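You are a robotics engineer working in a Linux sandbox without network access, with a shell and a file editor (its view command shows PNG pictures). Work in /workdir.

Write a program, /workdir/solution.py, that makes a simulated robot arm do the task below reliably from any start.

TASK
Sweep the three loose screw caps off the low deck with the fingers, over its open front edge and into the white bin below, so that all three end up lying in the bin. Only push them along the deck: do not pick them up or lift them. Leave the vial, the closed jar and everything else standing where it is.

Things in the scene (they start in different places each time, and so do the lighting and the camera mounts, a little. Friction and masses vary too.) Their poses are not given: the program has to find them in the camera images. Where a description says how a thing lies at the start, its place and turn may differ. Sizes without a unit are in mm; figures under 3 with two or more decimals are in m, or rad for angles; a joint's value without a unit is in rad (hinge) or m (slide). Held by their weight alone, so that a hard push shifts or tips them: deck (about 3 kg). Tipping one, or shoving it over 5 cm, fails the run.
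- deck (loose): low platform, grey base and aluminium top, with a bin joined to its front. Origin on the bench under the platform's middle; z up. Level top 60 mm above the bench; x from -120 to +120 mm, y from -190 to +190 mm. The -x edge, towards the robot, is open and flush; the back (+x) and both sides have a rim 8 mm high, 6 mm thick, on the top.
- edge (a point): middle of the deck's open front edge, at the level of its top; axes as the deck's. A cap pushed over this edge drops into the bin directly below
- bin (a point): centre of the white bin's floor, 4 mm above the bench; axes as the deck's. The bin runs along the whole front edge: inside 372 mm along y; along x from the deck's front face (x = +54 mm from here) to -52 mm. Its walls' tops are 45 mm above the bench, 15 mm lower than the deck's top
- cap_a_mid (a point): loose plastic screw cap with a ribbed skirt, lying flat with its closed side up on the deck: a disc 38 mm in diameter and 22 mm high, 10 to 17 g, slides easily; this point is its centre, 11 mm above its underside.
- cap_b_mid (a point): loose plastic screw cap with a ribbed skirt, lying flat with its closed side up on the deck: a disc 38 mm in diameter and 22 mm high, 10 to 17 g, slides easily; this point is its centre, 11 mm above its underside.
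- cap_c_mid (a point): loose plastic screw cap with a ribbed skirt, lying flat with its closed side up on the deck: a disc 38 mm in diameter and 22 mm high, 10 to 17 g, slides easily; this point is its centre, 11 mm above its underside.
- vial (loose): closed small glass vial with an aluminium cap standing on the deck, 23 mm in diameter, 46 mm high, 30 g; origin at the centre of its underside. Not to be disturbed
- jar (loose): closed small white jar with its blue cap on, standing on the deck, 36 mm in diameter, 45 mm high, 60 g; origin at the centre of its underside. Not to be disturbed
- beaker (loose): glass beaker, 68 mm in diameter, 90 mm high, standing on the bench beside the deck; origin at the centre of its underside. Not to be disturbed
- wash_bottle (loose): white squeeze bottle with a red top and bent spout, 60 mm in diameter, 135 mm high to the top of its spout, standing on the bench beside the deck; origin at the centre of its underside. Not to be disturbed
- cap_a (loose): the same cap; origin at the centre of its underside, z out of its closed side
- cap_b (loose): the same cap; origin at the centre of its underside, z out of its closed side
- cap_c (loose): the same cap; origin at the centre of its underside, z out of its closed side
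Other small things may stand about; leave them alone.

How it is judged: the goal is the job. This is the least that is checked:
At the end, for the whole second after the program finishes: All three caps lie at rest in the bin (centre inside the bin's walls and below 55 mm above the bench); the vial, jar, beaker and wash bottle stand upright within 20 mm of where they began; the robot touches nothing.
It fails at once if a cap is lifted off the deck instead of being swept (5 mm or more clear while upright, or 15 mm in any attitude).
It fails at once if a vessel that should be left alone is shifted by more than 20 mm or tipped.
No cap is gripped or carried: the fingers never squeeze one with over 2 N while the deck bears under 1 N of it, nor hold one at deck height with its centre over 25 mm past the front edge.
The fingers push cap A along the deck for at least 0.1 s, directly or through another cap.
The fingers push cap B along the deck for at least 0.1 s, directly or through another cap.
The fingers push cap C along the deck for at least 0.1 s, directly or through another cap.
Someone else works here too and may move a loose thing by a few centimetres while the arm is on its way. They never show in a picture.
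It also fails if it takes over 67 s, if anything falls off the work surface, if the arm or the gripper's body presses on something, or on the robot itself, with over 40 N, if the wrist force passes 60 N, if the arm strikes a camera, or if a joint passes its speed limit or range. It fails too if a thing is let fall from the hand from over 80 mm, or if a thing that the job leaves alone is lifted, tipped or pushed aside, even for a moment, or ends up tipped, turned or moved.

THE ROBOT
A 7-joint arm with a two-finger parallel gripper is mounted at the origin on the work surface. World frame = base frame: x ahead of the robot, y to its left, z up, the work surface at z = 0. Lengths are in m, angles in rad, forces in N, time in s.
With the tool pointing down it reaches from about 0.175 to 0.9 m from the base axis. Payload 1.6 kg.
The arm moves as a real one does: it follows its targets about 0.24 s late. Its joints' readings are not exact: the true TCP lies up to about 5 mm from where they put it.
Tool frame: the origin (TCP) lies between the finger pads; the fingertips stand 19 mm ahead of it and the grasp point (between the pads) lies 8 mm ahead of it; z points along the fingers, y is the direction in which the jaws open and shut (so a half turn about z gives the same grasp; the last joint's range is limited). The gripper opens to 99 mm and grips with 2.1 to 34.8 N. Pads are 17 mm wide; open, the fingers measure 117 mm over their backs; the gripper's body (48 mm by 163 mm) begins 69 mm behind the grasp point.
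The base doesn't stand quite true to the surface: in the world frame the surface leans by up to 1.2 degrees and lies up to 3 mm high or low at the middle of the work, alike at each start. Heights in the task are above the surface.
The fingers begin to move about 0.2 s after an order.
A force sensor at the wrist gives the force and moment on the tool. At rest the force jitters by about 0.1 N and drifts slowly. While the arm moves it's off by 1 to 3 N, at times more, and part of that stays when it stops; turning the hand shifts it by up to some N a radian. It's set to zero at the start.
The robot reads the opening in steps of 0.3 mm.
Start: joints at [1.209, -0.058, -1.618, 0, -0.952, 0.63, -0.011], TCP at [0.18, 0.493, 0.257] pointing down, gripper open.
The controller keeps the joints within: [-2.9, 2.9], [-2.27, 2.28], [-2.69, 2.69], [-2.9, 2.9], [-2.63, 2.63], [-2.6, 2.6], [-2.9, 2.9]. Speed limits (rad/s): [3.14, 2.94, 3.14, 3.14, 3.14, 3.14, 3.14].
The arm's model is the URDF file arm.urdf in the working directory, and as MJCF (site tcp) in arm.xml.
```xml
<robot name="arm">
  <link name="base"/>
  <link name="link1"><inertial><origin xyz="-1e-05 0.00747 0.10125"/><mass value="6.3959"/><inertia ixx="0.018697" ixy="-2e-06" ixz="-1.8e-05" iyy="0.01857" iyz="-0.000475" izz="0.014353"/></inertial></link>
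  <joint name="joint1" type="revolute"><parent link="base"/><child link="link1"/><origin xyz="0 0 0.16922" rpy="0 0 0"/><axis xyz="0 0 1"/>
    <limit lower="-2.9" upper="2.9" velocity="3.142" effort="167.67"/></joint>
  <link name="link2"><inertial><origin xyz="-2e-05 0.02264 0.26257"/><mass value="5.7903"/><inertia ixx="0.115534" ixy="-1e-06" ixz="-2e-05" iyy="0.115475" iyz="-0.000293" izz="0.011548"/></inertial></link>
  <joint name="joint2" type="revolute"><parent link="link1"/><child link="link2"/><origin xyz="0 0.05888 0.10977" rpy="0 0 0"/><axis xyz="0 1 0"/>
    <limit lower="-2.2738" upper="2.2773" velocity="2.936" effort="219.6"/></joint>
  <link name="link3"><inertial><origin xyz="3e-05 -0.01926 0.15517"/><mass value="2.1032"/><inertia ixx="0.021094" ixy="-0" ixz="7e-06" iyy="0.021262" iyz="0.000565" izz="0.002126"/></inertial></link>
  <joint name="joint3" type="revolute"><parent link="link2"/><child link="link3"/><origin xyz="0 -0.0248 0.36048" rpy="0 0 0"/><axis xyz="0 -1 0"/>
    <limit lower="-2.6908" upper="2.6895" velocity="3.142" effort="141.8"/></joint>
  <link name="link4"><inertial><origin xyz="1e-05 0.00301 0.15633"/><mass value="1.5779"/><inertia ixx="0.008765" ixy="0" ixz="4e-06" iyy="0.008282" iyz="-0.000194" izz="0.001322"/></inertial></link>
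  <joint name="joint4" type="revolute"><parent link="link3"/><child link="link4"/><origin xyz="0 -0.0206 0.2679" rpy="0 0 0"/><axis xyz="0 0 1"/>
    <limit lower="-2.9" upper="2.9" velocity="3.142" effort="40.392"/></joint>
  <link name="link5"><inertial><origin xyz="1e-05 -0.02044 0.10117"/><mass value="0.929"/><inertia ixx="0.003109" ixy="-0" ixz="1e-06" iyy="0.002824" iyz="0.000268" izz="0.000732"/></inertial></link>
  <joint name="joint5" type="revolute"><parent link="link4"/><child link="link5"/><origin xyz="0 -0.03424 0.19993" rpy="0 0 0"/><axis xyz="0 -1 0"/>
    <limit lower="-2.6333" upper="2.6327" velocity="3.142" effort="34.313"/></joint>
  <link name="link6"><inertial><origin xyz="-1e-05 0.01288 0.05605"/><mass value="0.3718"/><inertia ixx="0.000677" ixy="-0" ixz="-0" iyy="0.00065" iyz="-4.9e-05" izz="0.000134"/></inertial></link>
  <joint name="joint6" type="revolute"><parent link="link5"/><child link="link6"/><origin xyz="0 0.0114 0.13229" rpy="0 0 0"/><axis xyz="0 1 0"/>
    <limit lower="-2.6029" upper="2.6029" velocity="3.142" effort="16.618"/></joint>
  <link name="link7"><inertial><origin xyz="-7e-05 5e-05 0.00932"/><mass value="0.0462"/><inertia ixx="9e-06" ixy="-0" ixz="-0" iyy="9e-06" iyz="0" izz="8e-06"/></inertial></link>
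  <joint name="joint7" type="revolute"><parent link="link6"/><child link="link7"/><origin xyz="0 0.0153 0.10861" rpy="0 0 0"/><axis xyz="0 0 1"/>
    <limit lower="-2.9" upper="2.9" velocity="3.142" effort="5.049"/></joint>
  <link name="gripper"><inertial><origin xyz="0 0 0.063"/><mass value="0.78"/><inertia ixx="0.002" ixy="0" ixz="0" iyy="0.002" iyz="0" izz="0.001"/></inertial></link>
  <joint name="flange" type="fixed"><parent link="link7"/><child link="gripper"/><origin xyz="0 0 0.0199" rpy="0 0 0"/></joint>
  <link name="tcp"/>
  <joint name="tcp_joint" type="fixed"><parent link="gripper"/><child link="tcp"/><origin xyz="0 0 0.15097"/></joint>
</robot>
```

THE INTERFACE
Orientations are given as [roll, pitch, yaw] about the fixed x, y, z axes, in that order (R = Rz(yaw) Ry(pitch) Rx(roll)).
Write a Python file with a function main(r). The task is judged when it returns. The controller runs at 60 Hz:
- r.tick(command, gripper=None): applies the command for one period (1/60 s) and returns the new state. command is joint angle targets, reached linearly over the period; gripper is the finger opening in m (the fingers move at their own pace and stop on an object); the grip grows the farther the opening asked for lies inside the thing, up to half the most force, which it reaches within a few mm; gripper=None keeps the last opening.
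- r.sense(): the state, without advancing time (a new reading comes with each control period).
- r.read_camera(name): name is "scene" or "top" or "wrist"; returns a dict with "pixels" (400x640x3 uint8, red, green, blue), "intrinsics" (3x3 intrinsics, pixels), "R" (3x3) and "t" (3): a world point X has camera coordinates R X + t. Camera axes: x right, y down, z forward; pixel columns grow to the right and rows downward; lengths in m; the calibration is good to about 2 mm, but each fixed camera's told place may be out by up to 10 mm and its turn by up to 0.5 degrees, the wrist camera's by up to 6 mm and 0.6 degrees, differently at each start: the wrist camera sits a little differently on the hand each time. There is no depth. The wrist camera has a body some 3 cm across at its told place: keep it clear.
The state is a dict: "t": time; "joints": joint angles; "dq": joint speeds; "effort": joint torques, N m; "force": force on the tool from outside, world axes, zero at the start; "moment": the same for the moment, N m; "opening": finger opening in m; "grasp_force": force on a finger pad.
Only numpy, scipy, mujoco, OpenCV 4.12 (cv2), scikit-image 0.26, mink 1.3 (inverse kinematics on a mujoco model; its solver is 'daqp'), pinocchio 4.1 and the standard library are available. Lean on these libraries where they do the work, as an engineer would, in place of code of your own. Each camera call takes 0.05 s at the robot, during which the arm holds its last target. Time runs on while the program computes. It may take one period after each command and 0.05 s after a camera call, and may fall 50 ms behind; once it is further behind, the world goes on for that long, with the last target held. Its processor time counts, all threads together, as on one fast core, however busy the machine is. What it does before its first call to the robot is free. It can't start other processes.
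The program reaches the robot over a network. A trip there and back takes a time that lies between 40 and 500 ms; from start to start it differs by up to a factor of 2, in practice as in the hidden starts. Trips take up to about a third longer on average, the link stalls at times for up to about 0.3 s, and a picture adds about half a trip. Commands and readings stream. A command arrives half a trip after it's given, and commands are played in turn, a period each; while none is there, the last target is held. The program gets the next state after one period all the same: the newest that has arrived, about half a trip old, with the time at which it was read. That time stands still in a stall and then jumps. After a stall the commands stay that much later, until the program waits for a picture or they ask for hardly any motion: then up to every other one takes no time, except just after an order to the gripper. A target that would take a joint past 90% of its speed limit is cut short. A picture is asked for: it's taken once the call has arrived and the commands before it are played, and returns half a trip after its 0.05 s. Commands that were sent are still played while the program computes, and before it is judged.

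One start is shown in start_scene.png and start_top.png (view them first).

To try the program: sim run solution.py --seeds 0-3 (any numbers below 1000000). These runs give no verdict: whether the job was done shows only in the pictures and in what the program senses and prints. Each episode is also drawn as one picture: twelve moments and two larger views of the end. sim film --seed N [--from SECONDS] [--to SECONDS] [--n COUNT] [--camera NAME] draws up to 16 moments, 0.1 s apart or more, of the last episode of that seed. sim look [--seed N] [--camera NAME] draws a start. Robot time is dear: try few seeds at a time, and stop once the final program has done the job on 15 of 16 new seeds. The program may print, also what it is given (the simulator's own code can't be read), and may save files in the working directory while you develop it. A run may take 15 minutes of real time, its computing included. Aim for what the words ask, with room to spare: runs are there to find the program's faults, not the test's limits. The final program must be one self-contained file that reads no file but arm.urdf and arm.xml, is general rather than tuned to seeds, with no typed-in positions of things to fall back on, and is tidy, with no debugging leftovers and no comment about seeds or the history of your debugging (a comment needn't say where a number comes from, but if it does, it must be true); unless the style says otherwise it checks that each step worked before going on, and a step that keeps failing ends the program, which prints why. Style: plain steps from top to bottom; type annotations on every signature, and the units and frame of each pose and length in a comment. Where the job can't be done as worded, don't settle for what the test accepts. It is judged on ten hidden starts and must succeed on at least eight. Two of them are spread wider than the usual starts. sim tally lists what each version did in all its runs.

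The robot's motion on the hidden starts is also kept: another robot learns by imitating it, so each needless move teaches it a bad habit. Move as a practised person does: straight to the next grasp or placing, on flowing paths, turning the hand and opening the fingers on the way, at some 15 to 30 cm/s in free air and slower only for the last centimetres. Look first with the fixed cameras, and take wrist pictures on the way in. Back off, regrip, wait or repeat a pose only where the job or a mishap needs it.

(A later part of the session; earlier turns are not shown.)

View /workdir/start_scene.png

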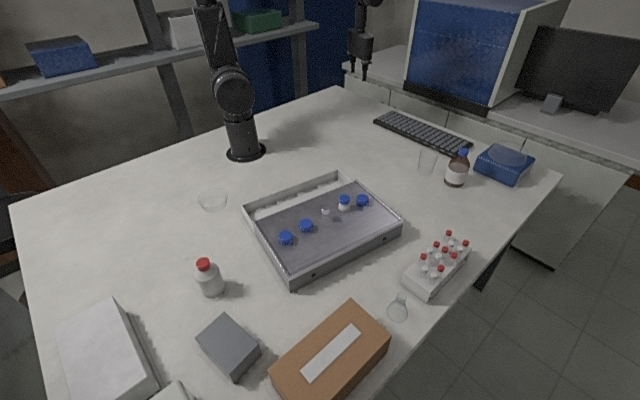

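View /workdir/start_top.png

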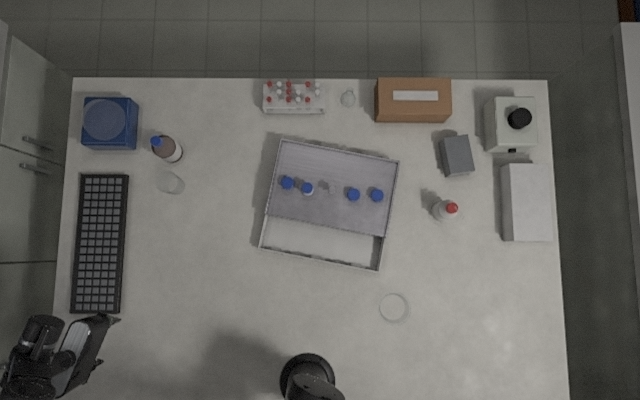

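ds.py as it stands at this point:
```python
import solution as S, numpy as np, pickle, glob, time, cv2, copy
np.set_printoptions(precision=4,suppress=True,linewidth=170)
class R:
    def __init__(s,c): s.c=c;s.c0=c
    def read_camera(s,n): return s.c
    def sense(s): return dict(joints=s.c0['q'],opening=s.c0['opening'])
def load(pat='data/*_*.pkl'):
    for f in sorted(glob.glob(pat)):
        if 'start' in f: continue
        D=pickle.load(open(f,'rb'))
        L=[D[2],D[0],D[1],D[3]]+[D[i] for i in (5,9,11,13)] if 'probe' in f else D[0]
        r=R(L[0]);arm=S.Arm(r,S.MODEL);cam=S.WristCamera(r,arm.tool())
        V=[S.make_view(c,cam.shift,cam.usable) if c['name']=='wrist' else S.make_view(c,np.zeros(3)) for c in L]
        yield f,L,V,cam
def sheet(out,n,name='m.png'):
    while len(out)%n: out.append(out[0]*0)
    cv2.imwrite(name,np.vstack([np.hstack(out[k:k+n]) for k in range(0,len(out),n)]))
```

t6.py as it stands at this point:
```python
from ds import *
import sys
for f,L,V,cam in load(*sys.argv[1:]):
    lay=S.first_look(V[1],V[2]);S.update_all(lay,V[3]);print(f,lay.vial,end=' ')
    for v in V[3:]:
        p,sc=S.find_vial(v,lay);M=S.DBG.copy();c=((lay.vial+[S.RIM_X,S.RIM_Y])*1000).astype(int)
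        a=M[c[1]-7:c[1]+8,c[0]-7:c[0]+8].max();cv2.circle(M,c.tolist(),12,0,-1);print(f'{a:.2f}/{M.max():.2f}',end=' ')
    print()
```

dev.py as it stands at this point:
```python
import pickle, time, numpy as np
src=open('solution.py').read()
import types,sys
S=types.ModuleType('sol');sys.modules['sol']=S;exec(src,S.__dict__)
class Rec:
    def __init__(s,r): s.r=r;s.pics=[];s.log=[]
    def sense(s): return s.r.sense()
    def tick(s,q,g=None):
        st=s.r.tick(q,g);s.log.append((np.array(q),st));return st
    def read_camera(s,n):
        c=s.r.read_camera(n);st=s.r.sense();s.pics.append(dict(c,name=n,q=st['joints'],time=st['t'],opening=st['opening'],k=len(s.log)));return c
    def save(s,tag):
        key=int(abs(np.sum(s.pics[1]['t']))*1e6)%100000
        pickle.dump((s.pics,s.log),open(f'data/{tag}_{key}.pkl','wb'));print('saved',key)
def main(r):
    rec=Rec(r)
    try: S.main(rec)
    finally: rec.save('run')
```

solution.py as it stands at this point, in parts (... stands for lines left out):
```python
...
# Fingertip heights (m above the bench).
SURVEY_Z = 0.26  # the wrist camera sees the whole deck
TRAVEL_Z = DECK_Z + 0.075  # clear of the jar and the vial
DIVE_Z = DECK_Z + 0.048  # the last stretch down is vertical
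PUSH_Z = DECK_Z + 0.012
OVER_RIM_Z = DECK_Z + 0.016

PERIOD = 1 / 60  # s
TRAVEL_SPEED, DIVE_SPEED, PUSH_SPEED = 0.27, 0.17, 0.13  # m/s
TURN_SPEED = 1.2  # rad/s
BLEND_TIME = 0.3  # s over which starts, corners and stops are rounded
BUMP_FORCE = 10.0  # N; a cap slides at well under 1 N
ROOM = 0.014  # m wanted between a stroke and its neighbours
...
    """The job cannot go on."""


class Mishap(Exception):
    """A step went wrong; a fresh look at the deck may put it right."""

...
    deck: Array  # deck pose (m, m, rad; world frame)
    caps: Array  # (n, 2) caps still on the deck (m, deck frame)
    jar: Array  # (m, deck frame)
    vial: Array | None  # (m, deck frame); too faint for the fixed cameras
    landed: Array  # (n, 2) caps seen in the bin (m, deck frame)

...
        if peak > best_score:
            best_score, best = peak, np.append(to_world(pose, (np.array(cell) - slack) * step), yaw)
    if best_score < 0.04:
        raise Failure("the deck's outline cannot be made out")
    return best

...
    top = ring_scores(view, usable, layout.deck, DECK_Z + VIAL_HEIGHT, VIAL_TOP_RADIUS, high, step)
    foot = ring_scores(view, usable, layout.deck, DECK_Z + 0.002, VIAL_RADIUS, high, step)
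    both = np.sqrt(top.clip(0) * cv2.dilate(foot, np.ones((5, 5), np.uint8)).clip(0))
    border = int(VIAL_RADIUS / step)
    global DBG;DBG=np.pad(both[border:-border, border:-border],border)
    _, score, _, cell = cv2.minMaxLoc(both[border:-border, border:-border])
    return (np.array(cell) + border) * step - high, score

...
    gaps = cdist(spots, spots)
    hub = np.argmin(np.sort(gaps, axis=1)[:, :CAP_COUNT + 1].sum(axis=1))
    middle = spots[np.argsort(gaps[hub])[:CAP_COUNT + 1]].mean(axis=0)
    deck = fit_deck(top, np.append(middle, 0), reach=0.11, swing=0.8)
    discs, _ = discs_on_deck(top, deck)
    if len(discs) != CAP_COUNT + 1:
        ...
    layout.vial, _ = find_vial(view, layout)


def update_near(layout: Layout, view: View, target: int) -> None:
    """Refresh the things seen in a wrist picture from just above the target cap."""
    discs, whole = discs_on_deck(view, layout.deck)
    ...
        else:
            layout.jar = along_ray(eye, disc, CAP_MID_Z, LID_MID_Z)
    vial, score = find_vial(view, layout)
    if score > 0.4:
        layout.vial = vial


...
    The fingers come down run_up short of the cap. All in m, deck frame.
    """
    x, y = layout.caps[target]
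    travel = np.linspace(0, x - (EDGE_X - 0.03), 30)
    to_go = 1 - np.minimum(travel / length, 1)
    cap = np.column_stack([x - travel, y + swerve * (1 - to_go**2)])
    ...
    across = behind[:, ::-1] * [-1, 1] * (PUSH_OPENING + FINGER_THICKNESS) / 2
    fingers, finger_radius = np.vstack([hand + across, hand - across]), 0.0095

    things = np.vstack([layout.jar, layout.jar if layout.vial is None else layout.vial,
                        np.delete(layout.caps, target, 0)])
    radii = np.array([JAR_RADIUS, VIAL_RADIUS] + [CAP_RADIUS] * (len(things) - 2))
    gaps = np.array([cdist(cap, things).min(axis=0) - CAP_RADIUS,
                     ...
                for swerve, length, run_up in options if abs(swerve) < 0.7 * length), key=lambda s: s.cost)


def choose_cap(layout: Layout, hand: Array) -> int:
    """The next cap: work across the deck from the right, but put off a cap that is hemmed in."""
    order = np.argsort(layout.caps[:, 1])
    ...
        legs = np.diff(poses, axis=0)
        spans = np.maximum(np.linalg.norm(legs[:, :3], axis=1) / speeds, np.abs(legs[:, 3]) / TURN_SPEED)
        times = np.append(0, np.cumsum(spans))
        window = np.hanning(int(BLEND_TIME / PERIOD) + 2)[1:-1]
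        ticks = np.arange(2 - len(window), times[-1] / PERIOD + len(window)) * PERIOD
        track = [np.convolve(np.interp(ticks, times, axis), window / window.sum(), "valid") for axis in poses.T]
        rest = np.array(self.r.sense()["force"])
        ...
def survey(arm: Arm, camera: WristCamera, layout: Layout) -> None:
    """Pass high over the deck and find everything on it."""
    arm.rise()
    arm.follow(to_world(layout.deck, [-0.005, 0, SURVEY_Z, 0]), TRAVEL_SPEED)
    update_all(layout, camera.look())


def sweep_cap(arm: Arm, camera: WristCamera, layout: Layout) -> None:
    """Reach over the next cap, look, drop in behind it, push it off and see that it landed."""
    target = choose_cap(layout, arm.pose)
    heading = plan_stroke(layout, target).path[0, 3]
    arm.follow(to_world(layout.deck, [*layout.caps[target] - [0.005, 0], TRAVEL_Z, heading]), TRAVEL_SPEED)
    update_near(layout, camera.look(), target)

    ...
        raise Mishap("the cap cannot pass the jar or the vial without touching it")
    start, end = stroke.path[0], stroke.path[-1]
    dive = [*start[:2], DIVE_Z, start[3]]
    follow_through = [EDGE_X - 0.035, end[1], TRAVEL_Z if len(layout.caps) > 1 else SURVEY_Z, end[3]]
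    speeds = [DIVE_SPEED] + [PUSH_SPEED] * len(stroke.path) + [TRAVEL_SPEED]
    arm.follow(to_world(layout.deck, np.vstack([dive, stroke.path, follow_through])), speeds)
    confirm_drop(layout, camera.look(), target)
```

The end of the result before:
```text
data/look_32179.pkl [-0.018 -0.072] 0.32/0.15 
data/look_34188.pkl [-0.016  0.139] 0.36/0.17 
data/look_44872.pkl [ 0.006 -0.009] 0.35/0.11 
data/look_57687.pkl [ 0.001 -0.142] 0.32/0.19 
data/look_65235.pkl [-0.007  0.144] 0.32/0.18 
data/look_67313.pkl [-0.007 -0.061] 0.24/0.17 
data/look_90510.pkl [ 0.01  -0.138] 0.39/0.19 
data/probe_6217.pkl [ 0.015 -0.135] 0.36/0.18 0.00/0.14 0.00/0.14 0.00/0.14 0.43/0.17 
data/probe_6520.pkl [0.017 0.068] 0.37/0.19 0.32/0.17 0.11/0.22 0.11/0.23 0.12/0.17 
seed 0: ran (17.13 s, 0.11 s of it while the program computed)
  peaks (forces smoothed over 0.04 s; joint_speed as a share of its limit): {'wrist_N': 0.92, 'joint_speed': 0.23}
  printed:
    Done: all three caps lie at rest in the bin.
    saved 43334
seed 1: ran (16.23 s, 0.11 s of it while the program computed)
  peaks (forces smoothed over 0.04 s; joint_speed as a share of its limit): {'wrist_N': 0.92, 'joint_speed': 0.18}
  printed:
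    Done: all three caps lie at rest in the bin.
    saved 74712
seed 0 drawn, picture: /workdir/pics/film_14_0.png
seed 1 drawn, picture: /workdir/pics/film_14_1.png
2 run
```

View /workdir/pics/film_14_0.png

```bash
cd /workdir; cat > an.py <<'E'
from ds import *
import sys,base
import matplotlib
E
python -c "import matplotlib" ; cat > an.py <<'E'
from ds import *
import sys,base
out=[];pl=[]
for key in sys.argv[1:]:
    L,log=pickle.load(open(f'data/run_{key}.pkl','rb'))
    for i,c in enumerate(L[3:12]):
        im=c['pixels'][...,::-1].copy();cv2.putText(im,f"{key} {i+3} {c['time']:.2f}",(5,20),0,.7,(0,0,255));out.append(cv2.resize(im,None,fx=.62,fy=.62,interpolation=cv2.INTER_AREA))
    while len(out)%5:out.append(out[0]*0)
    f,_,V,cam=next(load(f'data/run_{key}.pkl'));lay=S.first_look(V[1],V[2]);S.update_all(lay,V[3])
    def dk(q):
        p=base.fk(q)[0]-[0,0,.019];return np.r_[(p[:2]-lay.deck[:2])@S.turn(lay.deck[2]),p[2]]
    C=np.array([dk(q) for q,s in log]);A=np.array([dk(s['joints']) for q,s in log]);T=np.array([s['t'] for q,s in log])
    im=np.full((500,2000,3),255,np.uint8)
    P=lambda X:np.c_[(X[:,0]+.2)*2000,500-(X[:,2]-.04)*2000].astype(np.int32)
    cv2.polylines(im,[P(C)],0,(255,0,0));cv2.polylines(im,[P(A)],0,(0,0,255));cv2.line(im,(160,460),(640,460),(0,0,0))
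    for c in lay.caps: cv2.rectangle(im,(int((c[0]+.181)*2000),460),(int((c[0]+.219)*2000),416),(0,150,0))
    Tu,ix=np.unique(T,return_index=True);v=np.linalg.norm(np.diff(A[ix],axis=0),axis=1)/np.diff(Tu)
    cv2.polylines(im,[np.c_[700+Tu[1:]*70,480-v*1400].astype(np.int32)],0,(0,0,0))
    for y in(0,.1,.2,.3):cv2.line(im,(700,int(480-y*1400)),(2000,int(480-y*1400)),(200,200,200))
    pl.append(im)
    print(key,'q range',np.array([q for q,s in log]).min(0),np.array([q for q,s in log]).max(0))
sheet(out,5);sheet(pl,1,'m2.png')
E
python an.py 43334 74712; python t6.py 'data/run*'
```

View /workdir/m.png

View /workdir/m2.png

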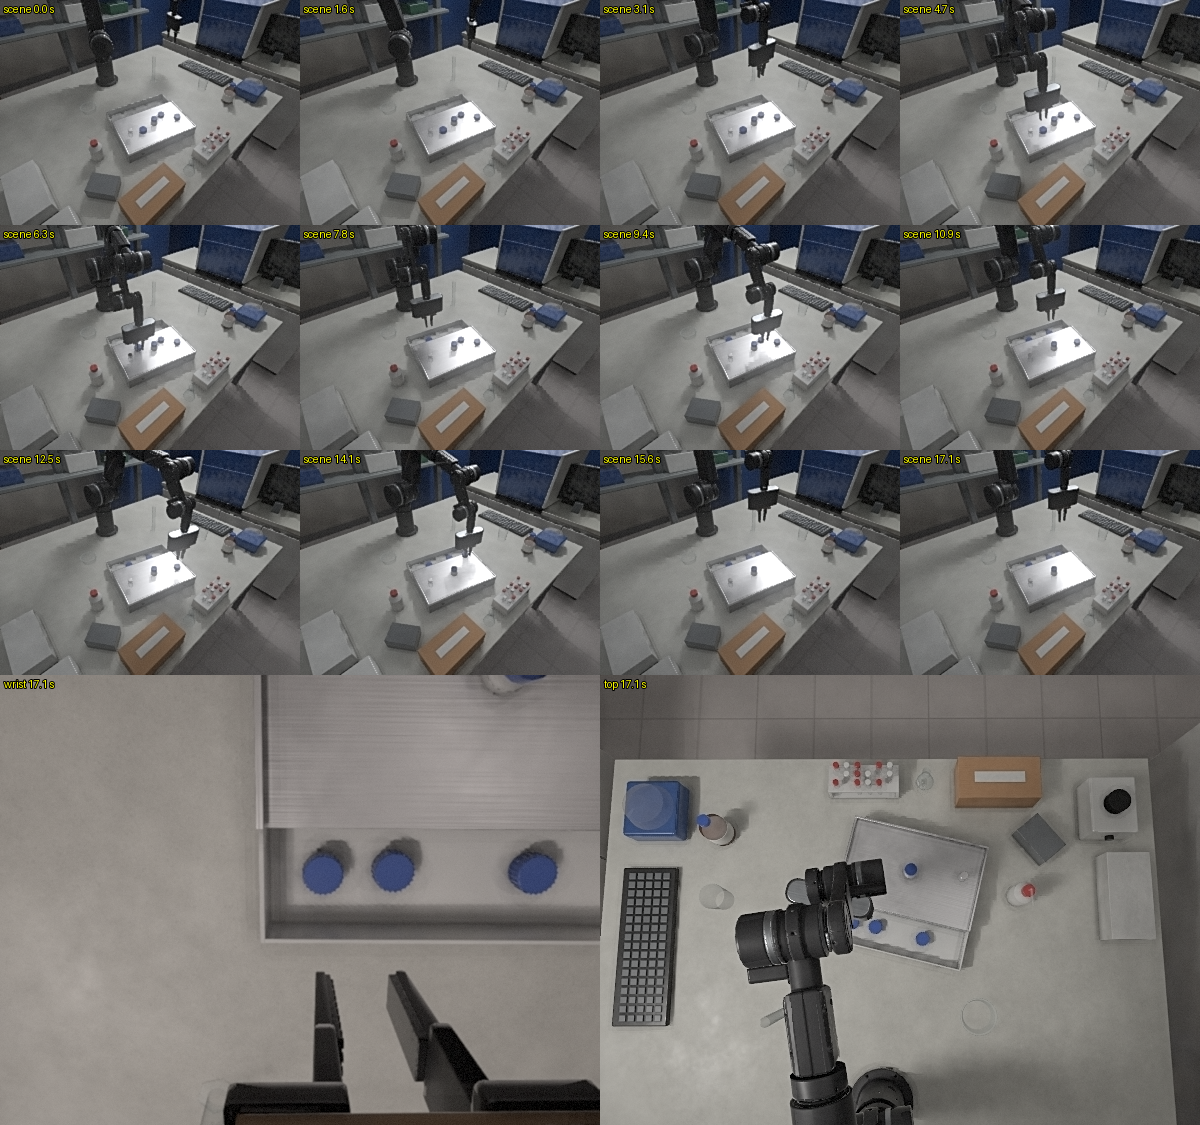

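```text
43334 q range [-0.2827 -0.2822 -1.9064 -0.     -1.0449  0.4066 -0.0577] [ 1.2087  0.4974 -1.2951  0.     -0.7064  0.7413  0.3671]
74712 q range [-0.2191 -0.1964 -1.8349 -0.     -1.0089  0.4257 -0.4441] [ 1.2087  0.4794 -1.2731  0.     -0.7079  0.7699 -0.0113]
data/run_43334.pkl [ 0.016 -0.135] 0.32/0.18 0.30/0.19 0.00/0.19 0.00/0.16 0.00/0.20 0.00/0.19 0.00/0.23 0.00/0.20 
data/run_74712.pkl [0.013 0.074] 0.37/0.15 0.41/0.20 0.00/0.19 0.27/0.24 0.00/0.17 0.39/0.23 0.00/0.12 0.00/0.11 
Traceback (most recent call last):
  File "<string>", line 1, in <module>
    import matplotlib
ModuleNotFoundError: No module named 'matplotlib'
```

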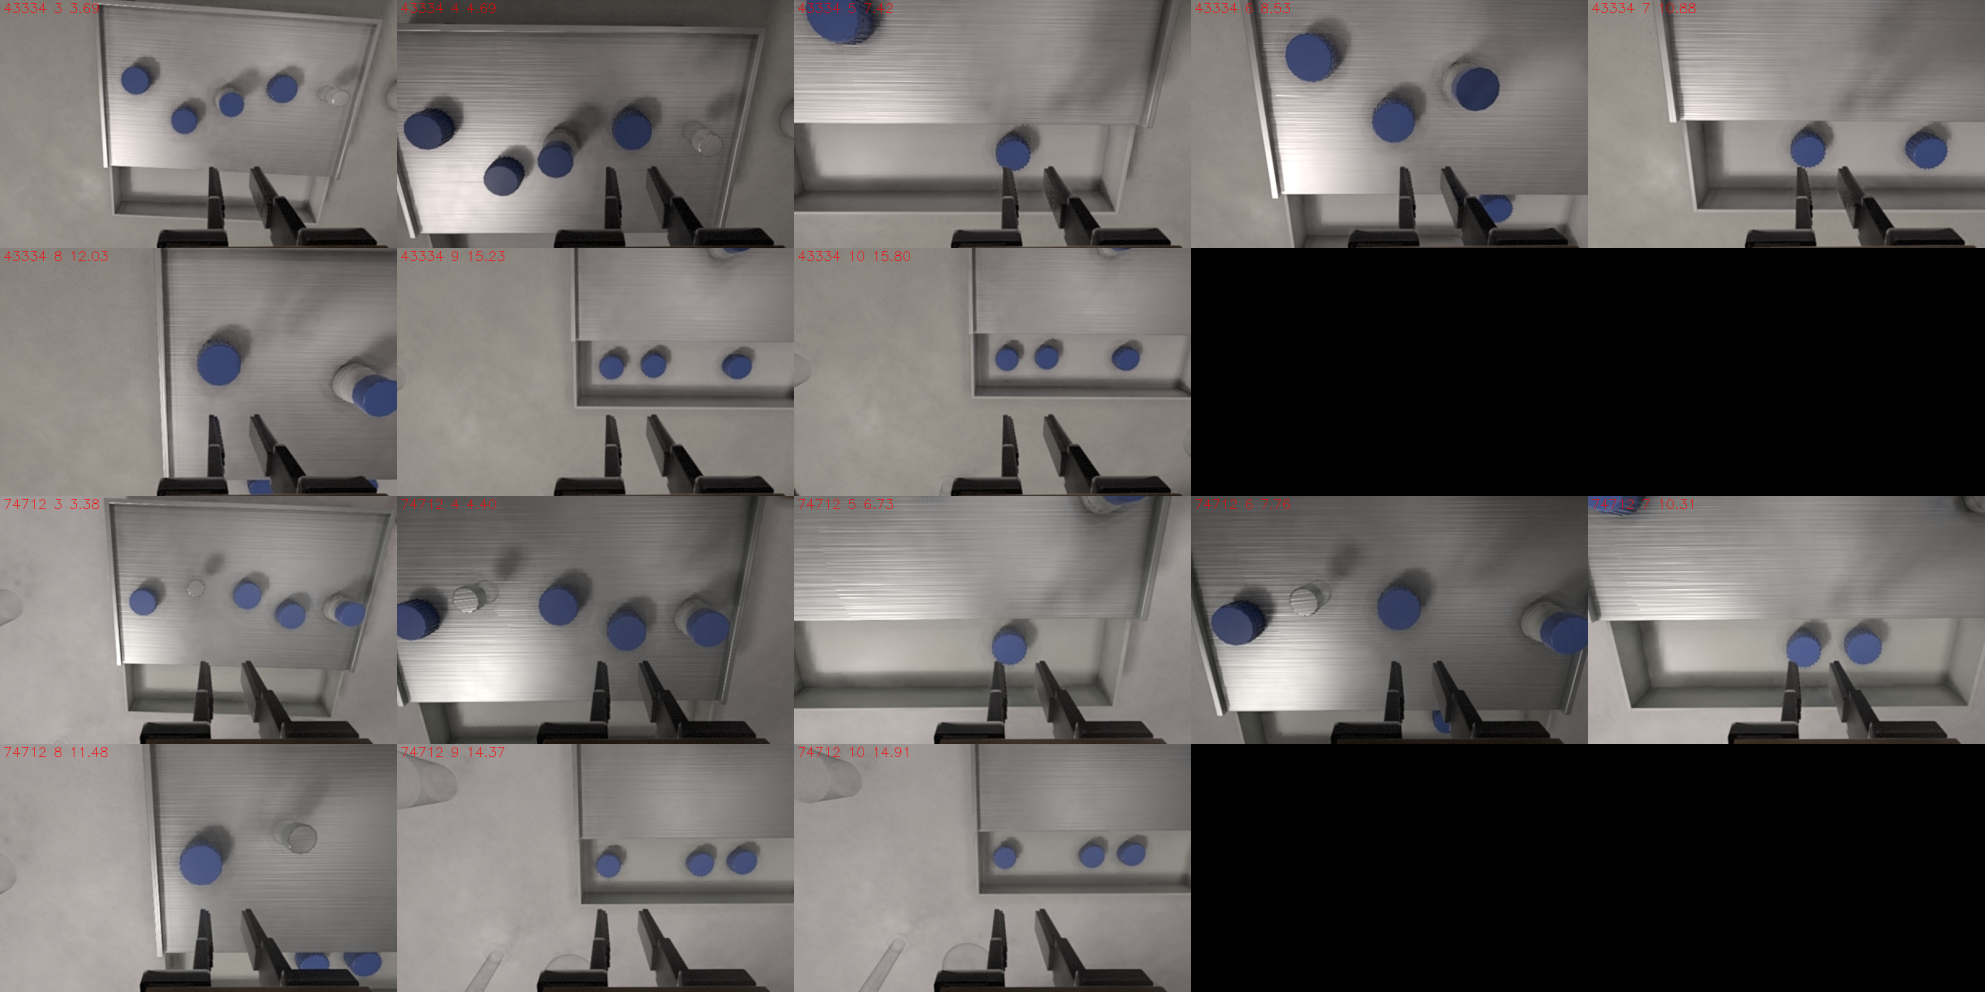

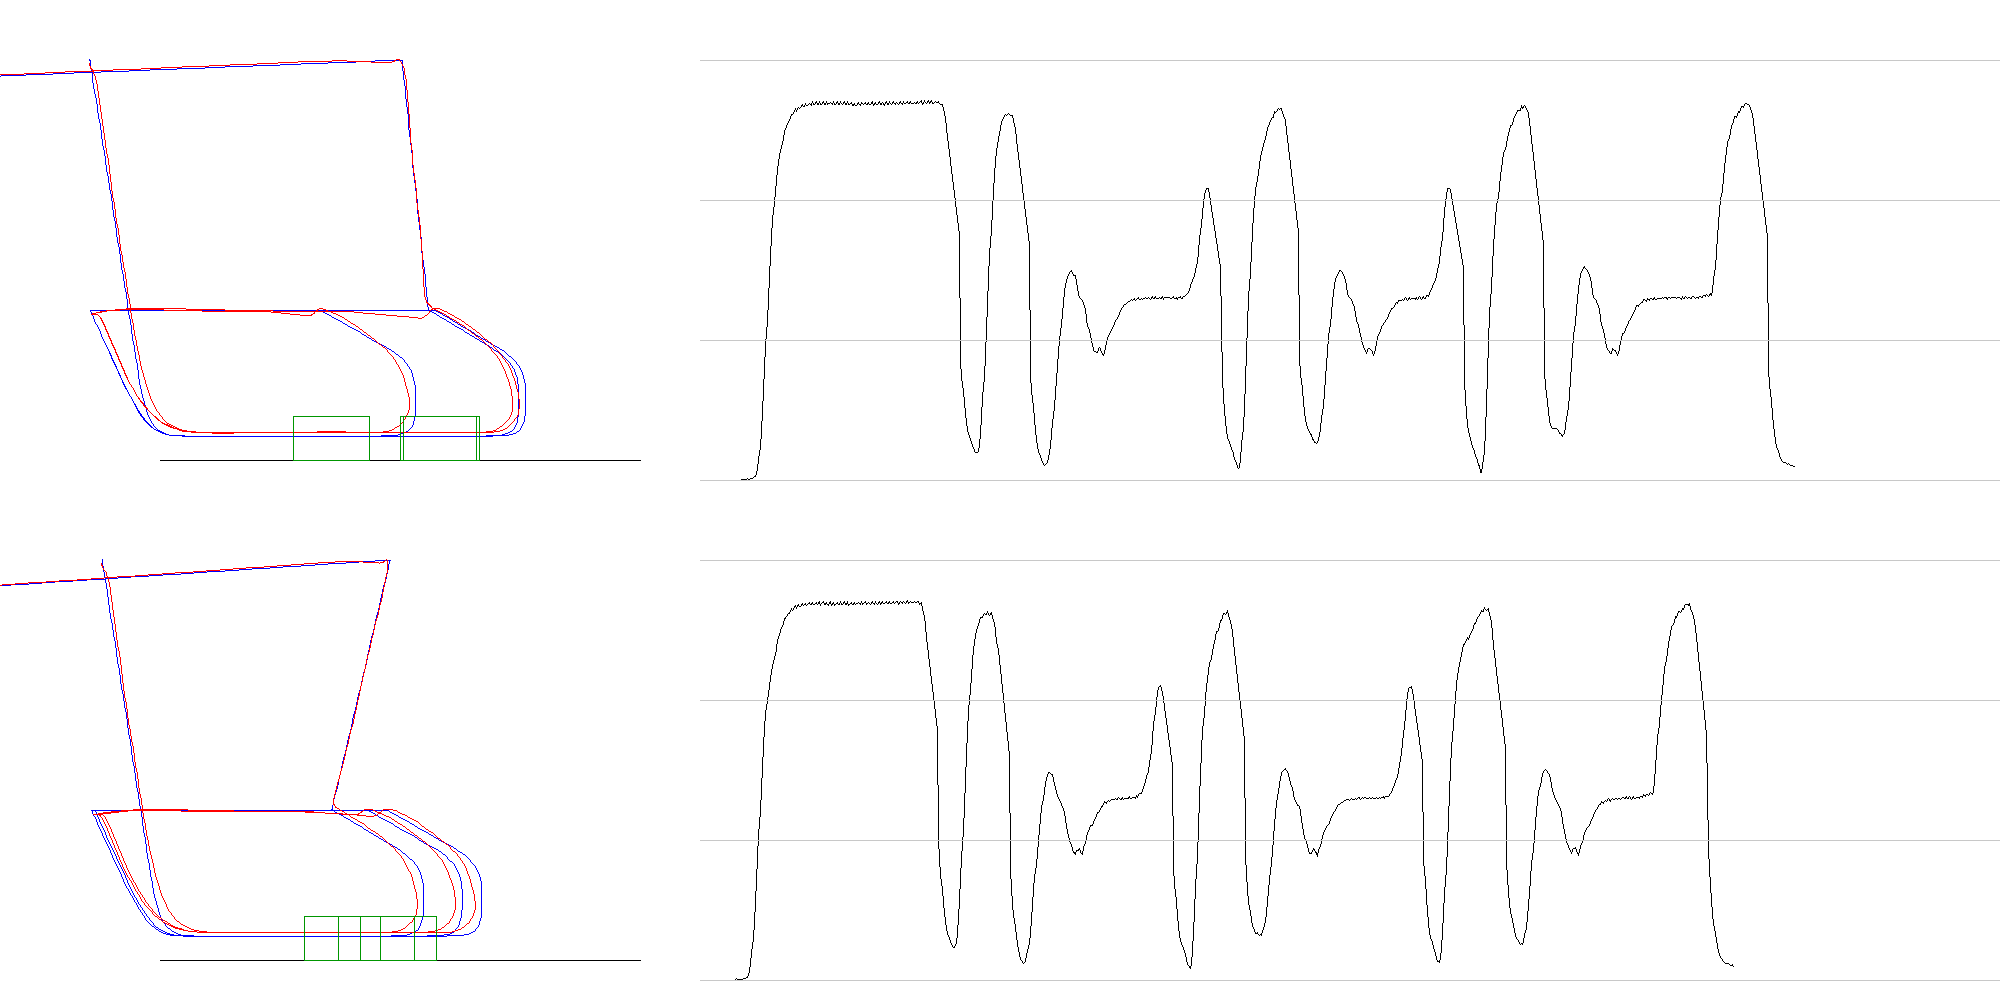

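```bash
cd /workdir; sim film --seed 1 --from 5.2 --to 6.7 --n 16 --camera wrist; python - <<'E'
exec(open('ed.py').read())
rep('''        window = np.hanning(int(BLEND_TIME / PERIOD) + 2)[1:-1]
''','''        window = np.ones(round(BLEND_TIME / PERIOD))
''')
rep("BLEND_TIME = 0.3 ","BLEND_TIME = 0.2 ")
rep("x - (EDGE_X - 0.03), 30)","x - (EDGE_X - 0.04), 30)")
rep("DIVE_Z = DECK_Z + 0.048","DIVE_Z = DECK_Z + 0.054")
rep("PUSH_Z = DECK_Z + 0.012","PUSH_Z = DECK_Z + 0.011")
rep("OVER_RIM_Z = DECK_Z + 0.016","OVER_RIM_Z = DECK_Z + 0.015")
rep('''    follow_through = [EDGE_X - 0.035, end[1], TRAVEL_Z if len(layout.caps) > 1 else SURVEY_Z, end[3]]
''','''    if len(layout.caps) > 1:
        follow_through = [EDGE_X - 0.04, end[1], TRAVEL_Z, 0]
    else:  # withdraw to where the whole bin is in view
        follow_through = [EDGE_X - 0.03, np.clip(end[1], -0.04, 0.04), SURVEY_Z - 0.03, 0]
''')
rep("class Mishap(Exception)","class Mishap(Failure)")
rep('raise Failure("the deck\'s outline','raise Mishap("the deck\'s outline')
rep("reach=0.11","reach=0.16")
rep("[-0.005, 0, SURVEY_Z, 0]","[-0.015, 0, SURVEY_Z, 0]")
rep("def choose_cap(layout: Layout, hand: Array)","def choose_cap(layout: Layout)")
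rep("choose_cap(layout, arm.pose)","choose_cap(layout)")
rep("    vial: Array | None  # (m, deck frame); too faint for the fixed cameras","    vial: Array  # (m, deck frame); too faint for the fixed cameras, so NaN until the first survey")
rep("vial=None","vial=np.full(2, np.nan)")
rep('''layout.jar if layout.vial is None else layout.vial,
                        np.delete''','''layout.vial, np.delete''')
rep('''    if score > 0.4:
''','''    if score > 0.28 and np.linalg.norm(vial - layout.vial) < 0.07:
''')
rep('''    border = int(VIAL_RADIUS / step)
    global DBG;DBG=np.pad(both[border:-border, border:-border],border)
''','''    for centre in np.vstack([layout.caps, layout.jar]):
        cell = np.round((centre + high) / step).astype(int)
        cv2.circle(both, cell.tolist(), int((JAR_RADIUS + VIAL_RADIUS) / step), 0, cv2.FILLED)
    border = int(VIAL_RADIUS / step)
''')
save()
E
cat >> dev.py <<'E'
np.set_printoptions(precision=0,suppress=True,linewidth=170)
def wrap(name):
    f=getattr(S,name)
    def g(lay,*a):
        b=np.vstack([lay.caps,lay.jar,lay.vial]);d=lay.deck.copy()
        try: f(lay,*a)
        finally:
            n=np.vstack([lay.caps,lay.jar,lay.vial])
            print(name,'deck',lay.deck*1000,(lay.deck-d)*1000,'moves',S.cdist(b,n).min(1)*1000, n.ravel()*1000 if name=='update_all' else '')
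    setattr(S,name,g)
wrap('update_all');wrap('update_near')
E
sim run dev.py --seeds 2-7 | grep -v "peaks\|printed"
```

```text
picture: /workdir/pics/part_0_1.png
seed 2: ran (16.25 s, 0.16 s of it while the program computed)
    update_all deck [ 582.   66. -200.] [-13.  -3.  -0.] moves [ 5.  5.  5.  5. nan] [  25.  -70.  -20.    1.   -9.  142.  -16.   70.   -1. -139.]
    update_near deck [ 582.   66. -200.] [0. 0. 0.] moves [3. 2. 2. 1. 3.] 
    update_near deck [ 582.   66. -200.] [0. 0. 0.] moves [1. 1. 2. 0.] 
    update_near deck [ 582.   66. -200.] [0. 0. 0.] moves [1. 2. 0.] 
    Done: all three caps lie at rest in the bin.
    saved 57687
seed 3: ran (16.97 s, 0.15 s of it while the program computed)
    update_all deck [ 556. -142.   50.] [-12.  -7.  -0.] moves [14. 12. 12. 12. nan] [ -21. -129.    1.  153.  -27.   86.   21.    6.   -8.  -56.]
    update_near deck [ 556. -142.   50.] [0. 0. 0.] moves [1. 0. 1. 2. 2.] 
    update_near deck [ 556. -142.   50.] [0. 0. 0.] moves [1. 2. 3. 5.] 
    update_near deck [ 556. -142.   50.] [0. 0. 0.] moves [3. 0. 0.] 
    Done: all three caps lie at rest in the bin.
    saved 67313
seed 4: ran (16.62 s, 0.16 s of it while the program computed)
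    update_all deck [ 570.  110. -200.] [ -0. -15.  25.] moves [11. 10. 10. 13. nan] [   4. -141.   28.  -66.   21.    1.   10.   76.   -7.  144.]
    update_near deck [ 570.  110. -200.] [0. 0. 0.] moves [3. 5. 4. 0. 0.] 
    update_near deck [ 570.  110. -200.] [0. 0. 0.] moves [1. 1. 2. 0.] 
    update_near deck [ 570.  110. -200.] [0. 0. 0.] moves [3. 1. 3.] 
    Done: all three caps lie at rest in the bin.
    saved 65235
seed 5: ran (15.19 s, 0.16 s of it while the program computed)
    update_all deck [ 569.  153. -125.] [-3. -3. -0.] moves [ 3.  1.  2.  4. nan] [  -8.  -72.  -32.    3.   -9.  145.  -29. -143.   -2.   69.]
    update_near deck [ 569.  153. -125.] [0. 0. 0.] moves [2. 2. 1. 1. 1.] 
    update_near deck [ 569.  153. -125.] [0. 0. 0.] moves [0. 1. 0. 1.] 
    update_near deck [ 569.  153. -125.] [0. 0. 0.] moves [3. 0. 1.] 
    Done: all three caps lie at rest in the bin.
    saved 48286
seed 6: ran (16.23 s, 0.09 s of it while the program computed)
    update_all deck [663.  85. -50.] [ 3. -0. -0.] moves [ 3.  3.  5.  3. nan] [  27. -142.  -34.  -75.    4.   66.  -36.  146.    8.   -7.]
    update_near deck [663.  85. -50.] [0. 0. 0.] moves [3. 2. 3. 0. 4.] 
    update_near deck [663.  85. -50.] [0. 0. 0.] moves [1. 2. 0. 1.] 
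    update_near deck [663.  85. -50.] [0. 0. 0.] moves [4. 0. 4.] 
    Done: all three caps lie at rest in the bin.
    saved 44872
seed 7: ran (15.83 s, 0.11 s of it while the program computed)
    update_all deck [ 593.  147. -125.] [-0. -3. -0.] moves [ 1.  2.  2.  3. nan] [ -15. -137.  -21.   68.   18.   -1.   31.  -68.  -16.  139.]
    update_near deck [ 593.  147. -125.] [0. 0. 0.] moves [3. 2. 4. 4. 0.] 
    update_near deck [ 593.  147. -125.] [0. 0. 0.] moves [1. 2. 3. 2.] 
    update_near deck [ 593.  147. -125.] [0. 0. 0.] moves [1. 0. 2.] 
    Done: all three caps lie at rest in the bin.
    saved 34188
seed 2 drawn, picture: /workdir/pics/film_20_2.png
seed 3 drawn, picture: /workdir/pics/film_20_3.png
seed 4 drawn, picture: /workdir/pics/film_20_4.png
seed 5 drawn, picture: /workdir/pics/film_20_5.png
seed 6 drawn, picture: /workdir/pics/film_20_6.png
seed 7 drawn, picture: /workdir/pics/film_20_7.png
6 run
```

View /workdir/pics/part_0_1.png

```bash
cd /workdir; python an.py 67313 65235; cat > t8.py <<'E'
from ds import *
out=[]
for f,L,V,cam in load('data/run*'):
    lay=S.first_look(V[1],V[2])
    for k in (1,3):
        if k==3:S.update_all(lay,V[3])
        lo,hi=np.array([-.25,-.22]),np.array([.15,.22])
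        im=L[k]['pixels'][...,::-1].copy()
        if k==1: im=cv2.resize(im,None,fx=3,fy=3,interpolation=cv2.INTER_CUBIC)
        for P in ([[-.12,.187,.068],[.117,.187,.068],[.117,-.187,.068],[-.12,-.187,.068]],[[-.12,.187,.06],[-.12,-.187,.06]],[[-.228,.187,.045],[-.228,-.187,.045]]):
            px=S.project(V[k].matrix,S.to_world(lay.deck,P))
            if k==1:px=px*3+1
            cv2.polylines(im,[px.round().astype(np.int32)],0,(0,0,255))
        if k==1:
            u,v=(S.project(V[1].matrix,S.to_world(lay.deck,[-.05,0,.06]))*3).astype(int);im=im[v-200:v+200,u-320:u+320]
        out.append(cv2.resize(im,None,fx=.78,fy=.78,interpolation=cv2.INTER_AREA))
sheet(out,4,'m.png')
E
python t8.py
```

View /workdir/m.png

View /workdir/m2.png

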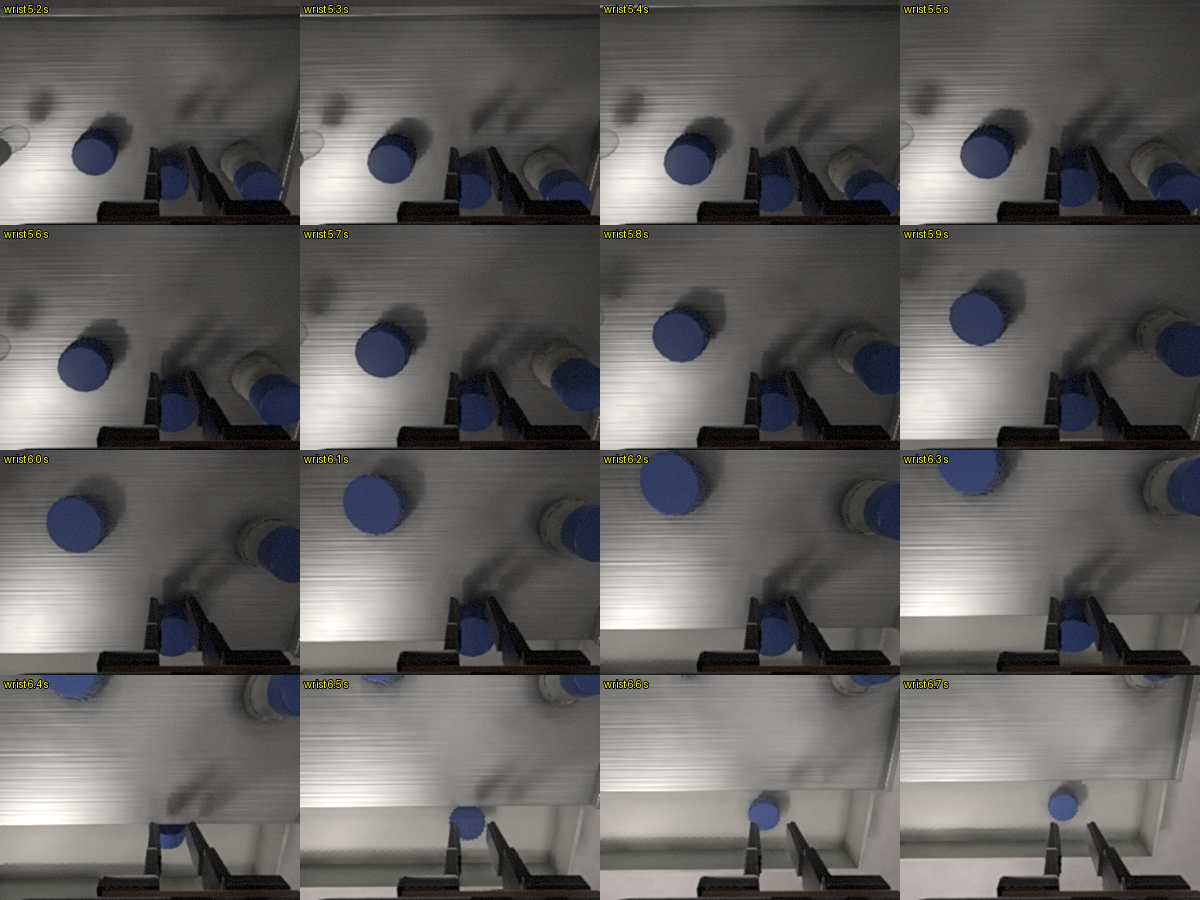

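```text
67313 q range [-0.6185 -0.3742 -2.0749 -0.     -1.0856  0.3458 -0.6685] [ 1.2082  0.3483 -1.4764  0.     -0.7434  0.6929 -0.0095]
65235 q range [-0.0731 -0.373  -2.0938 -0.     -1.0439  0.3495 -0.0109] [ 1.2081  0.34   -1.4752  0.     -0.755   0.6937  0.5089]
```

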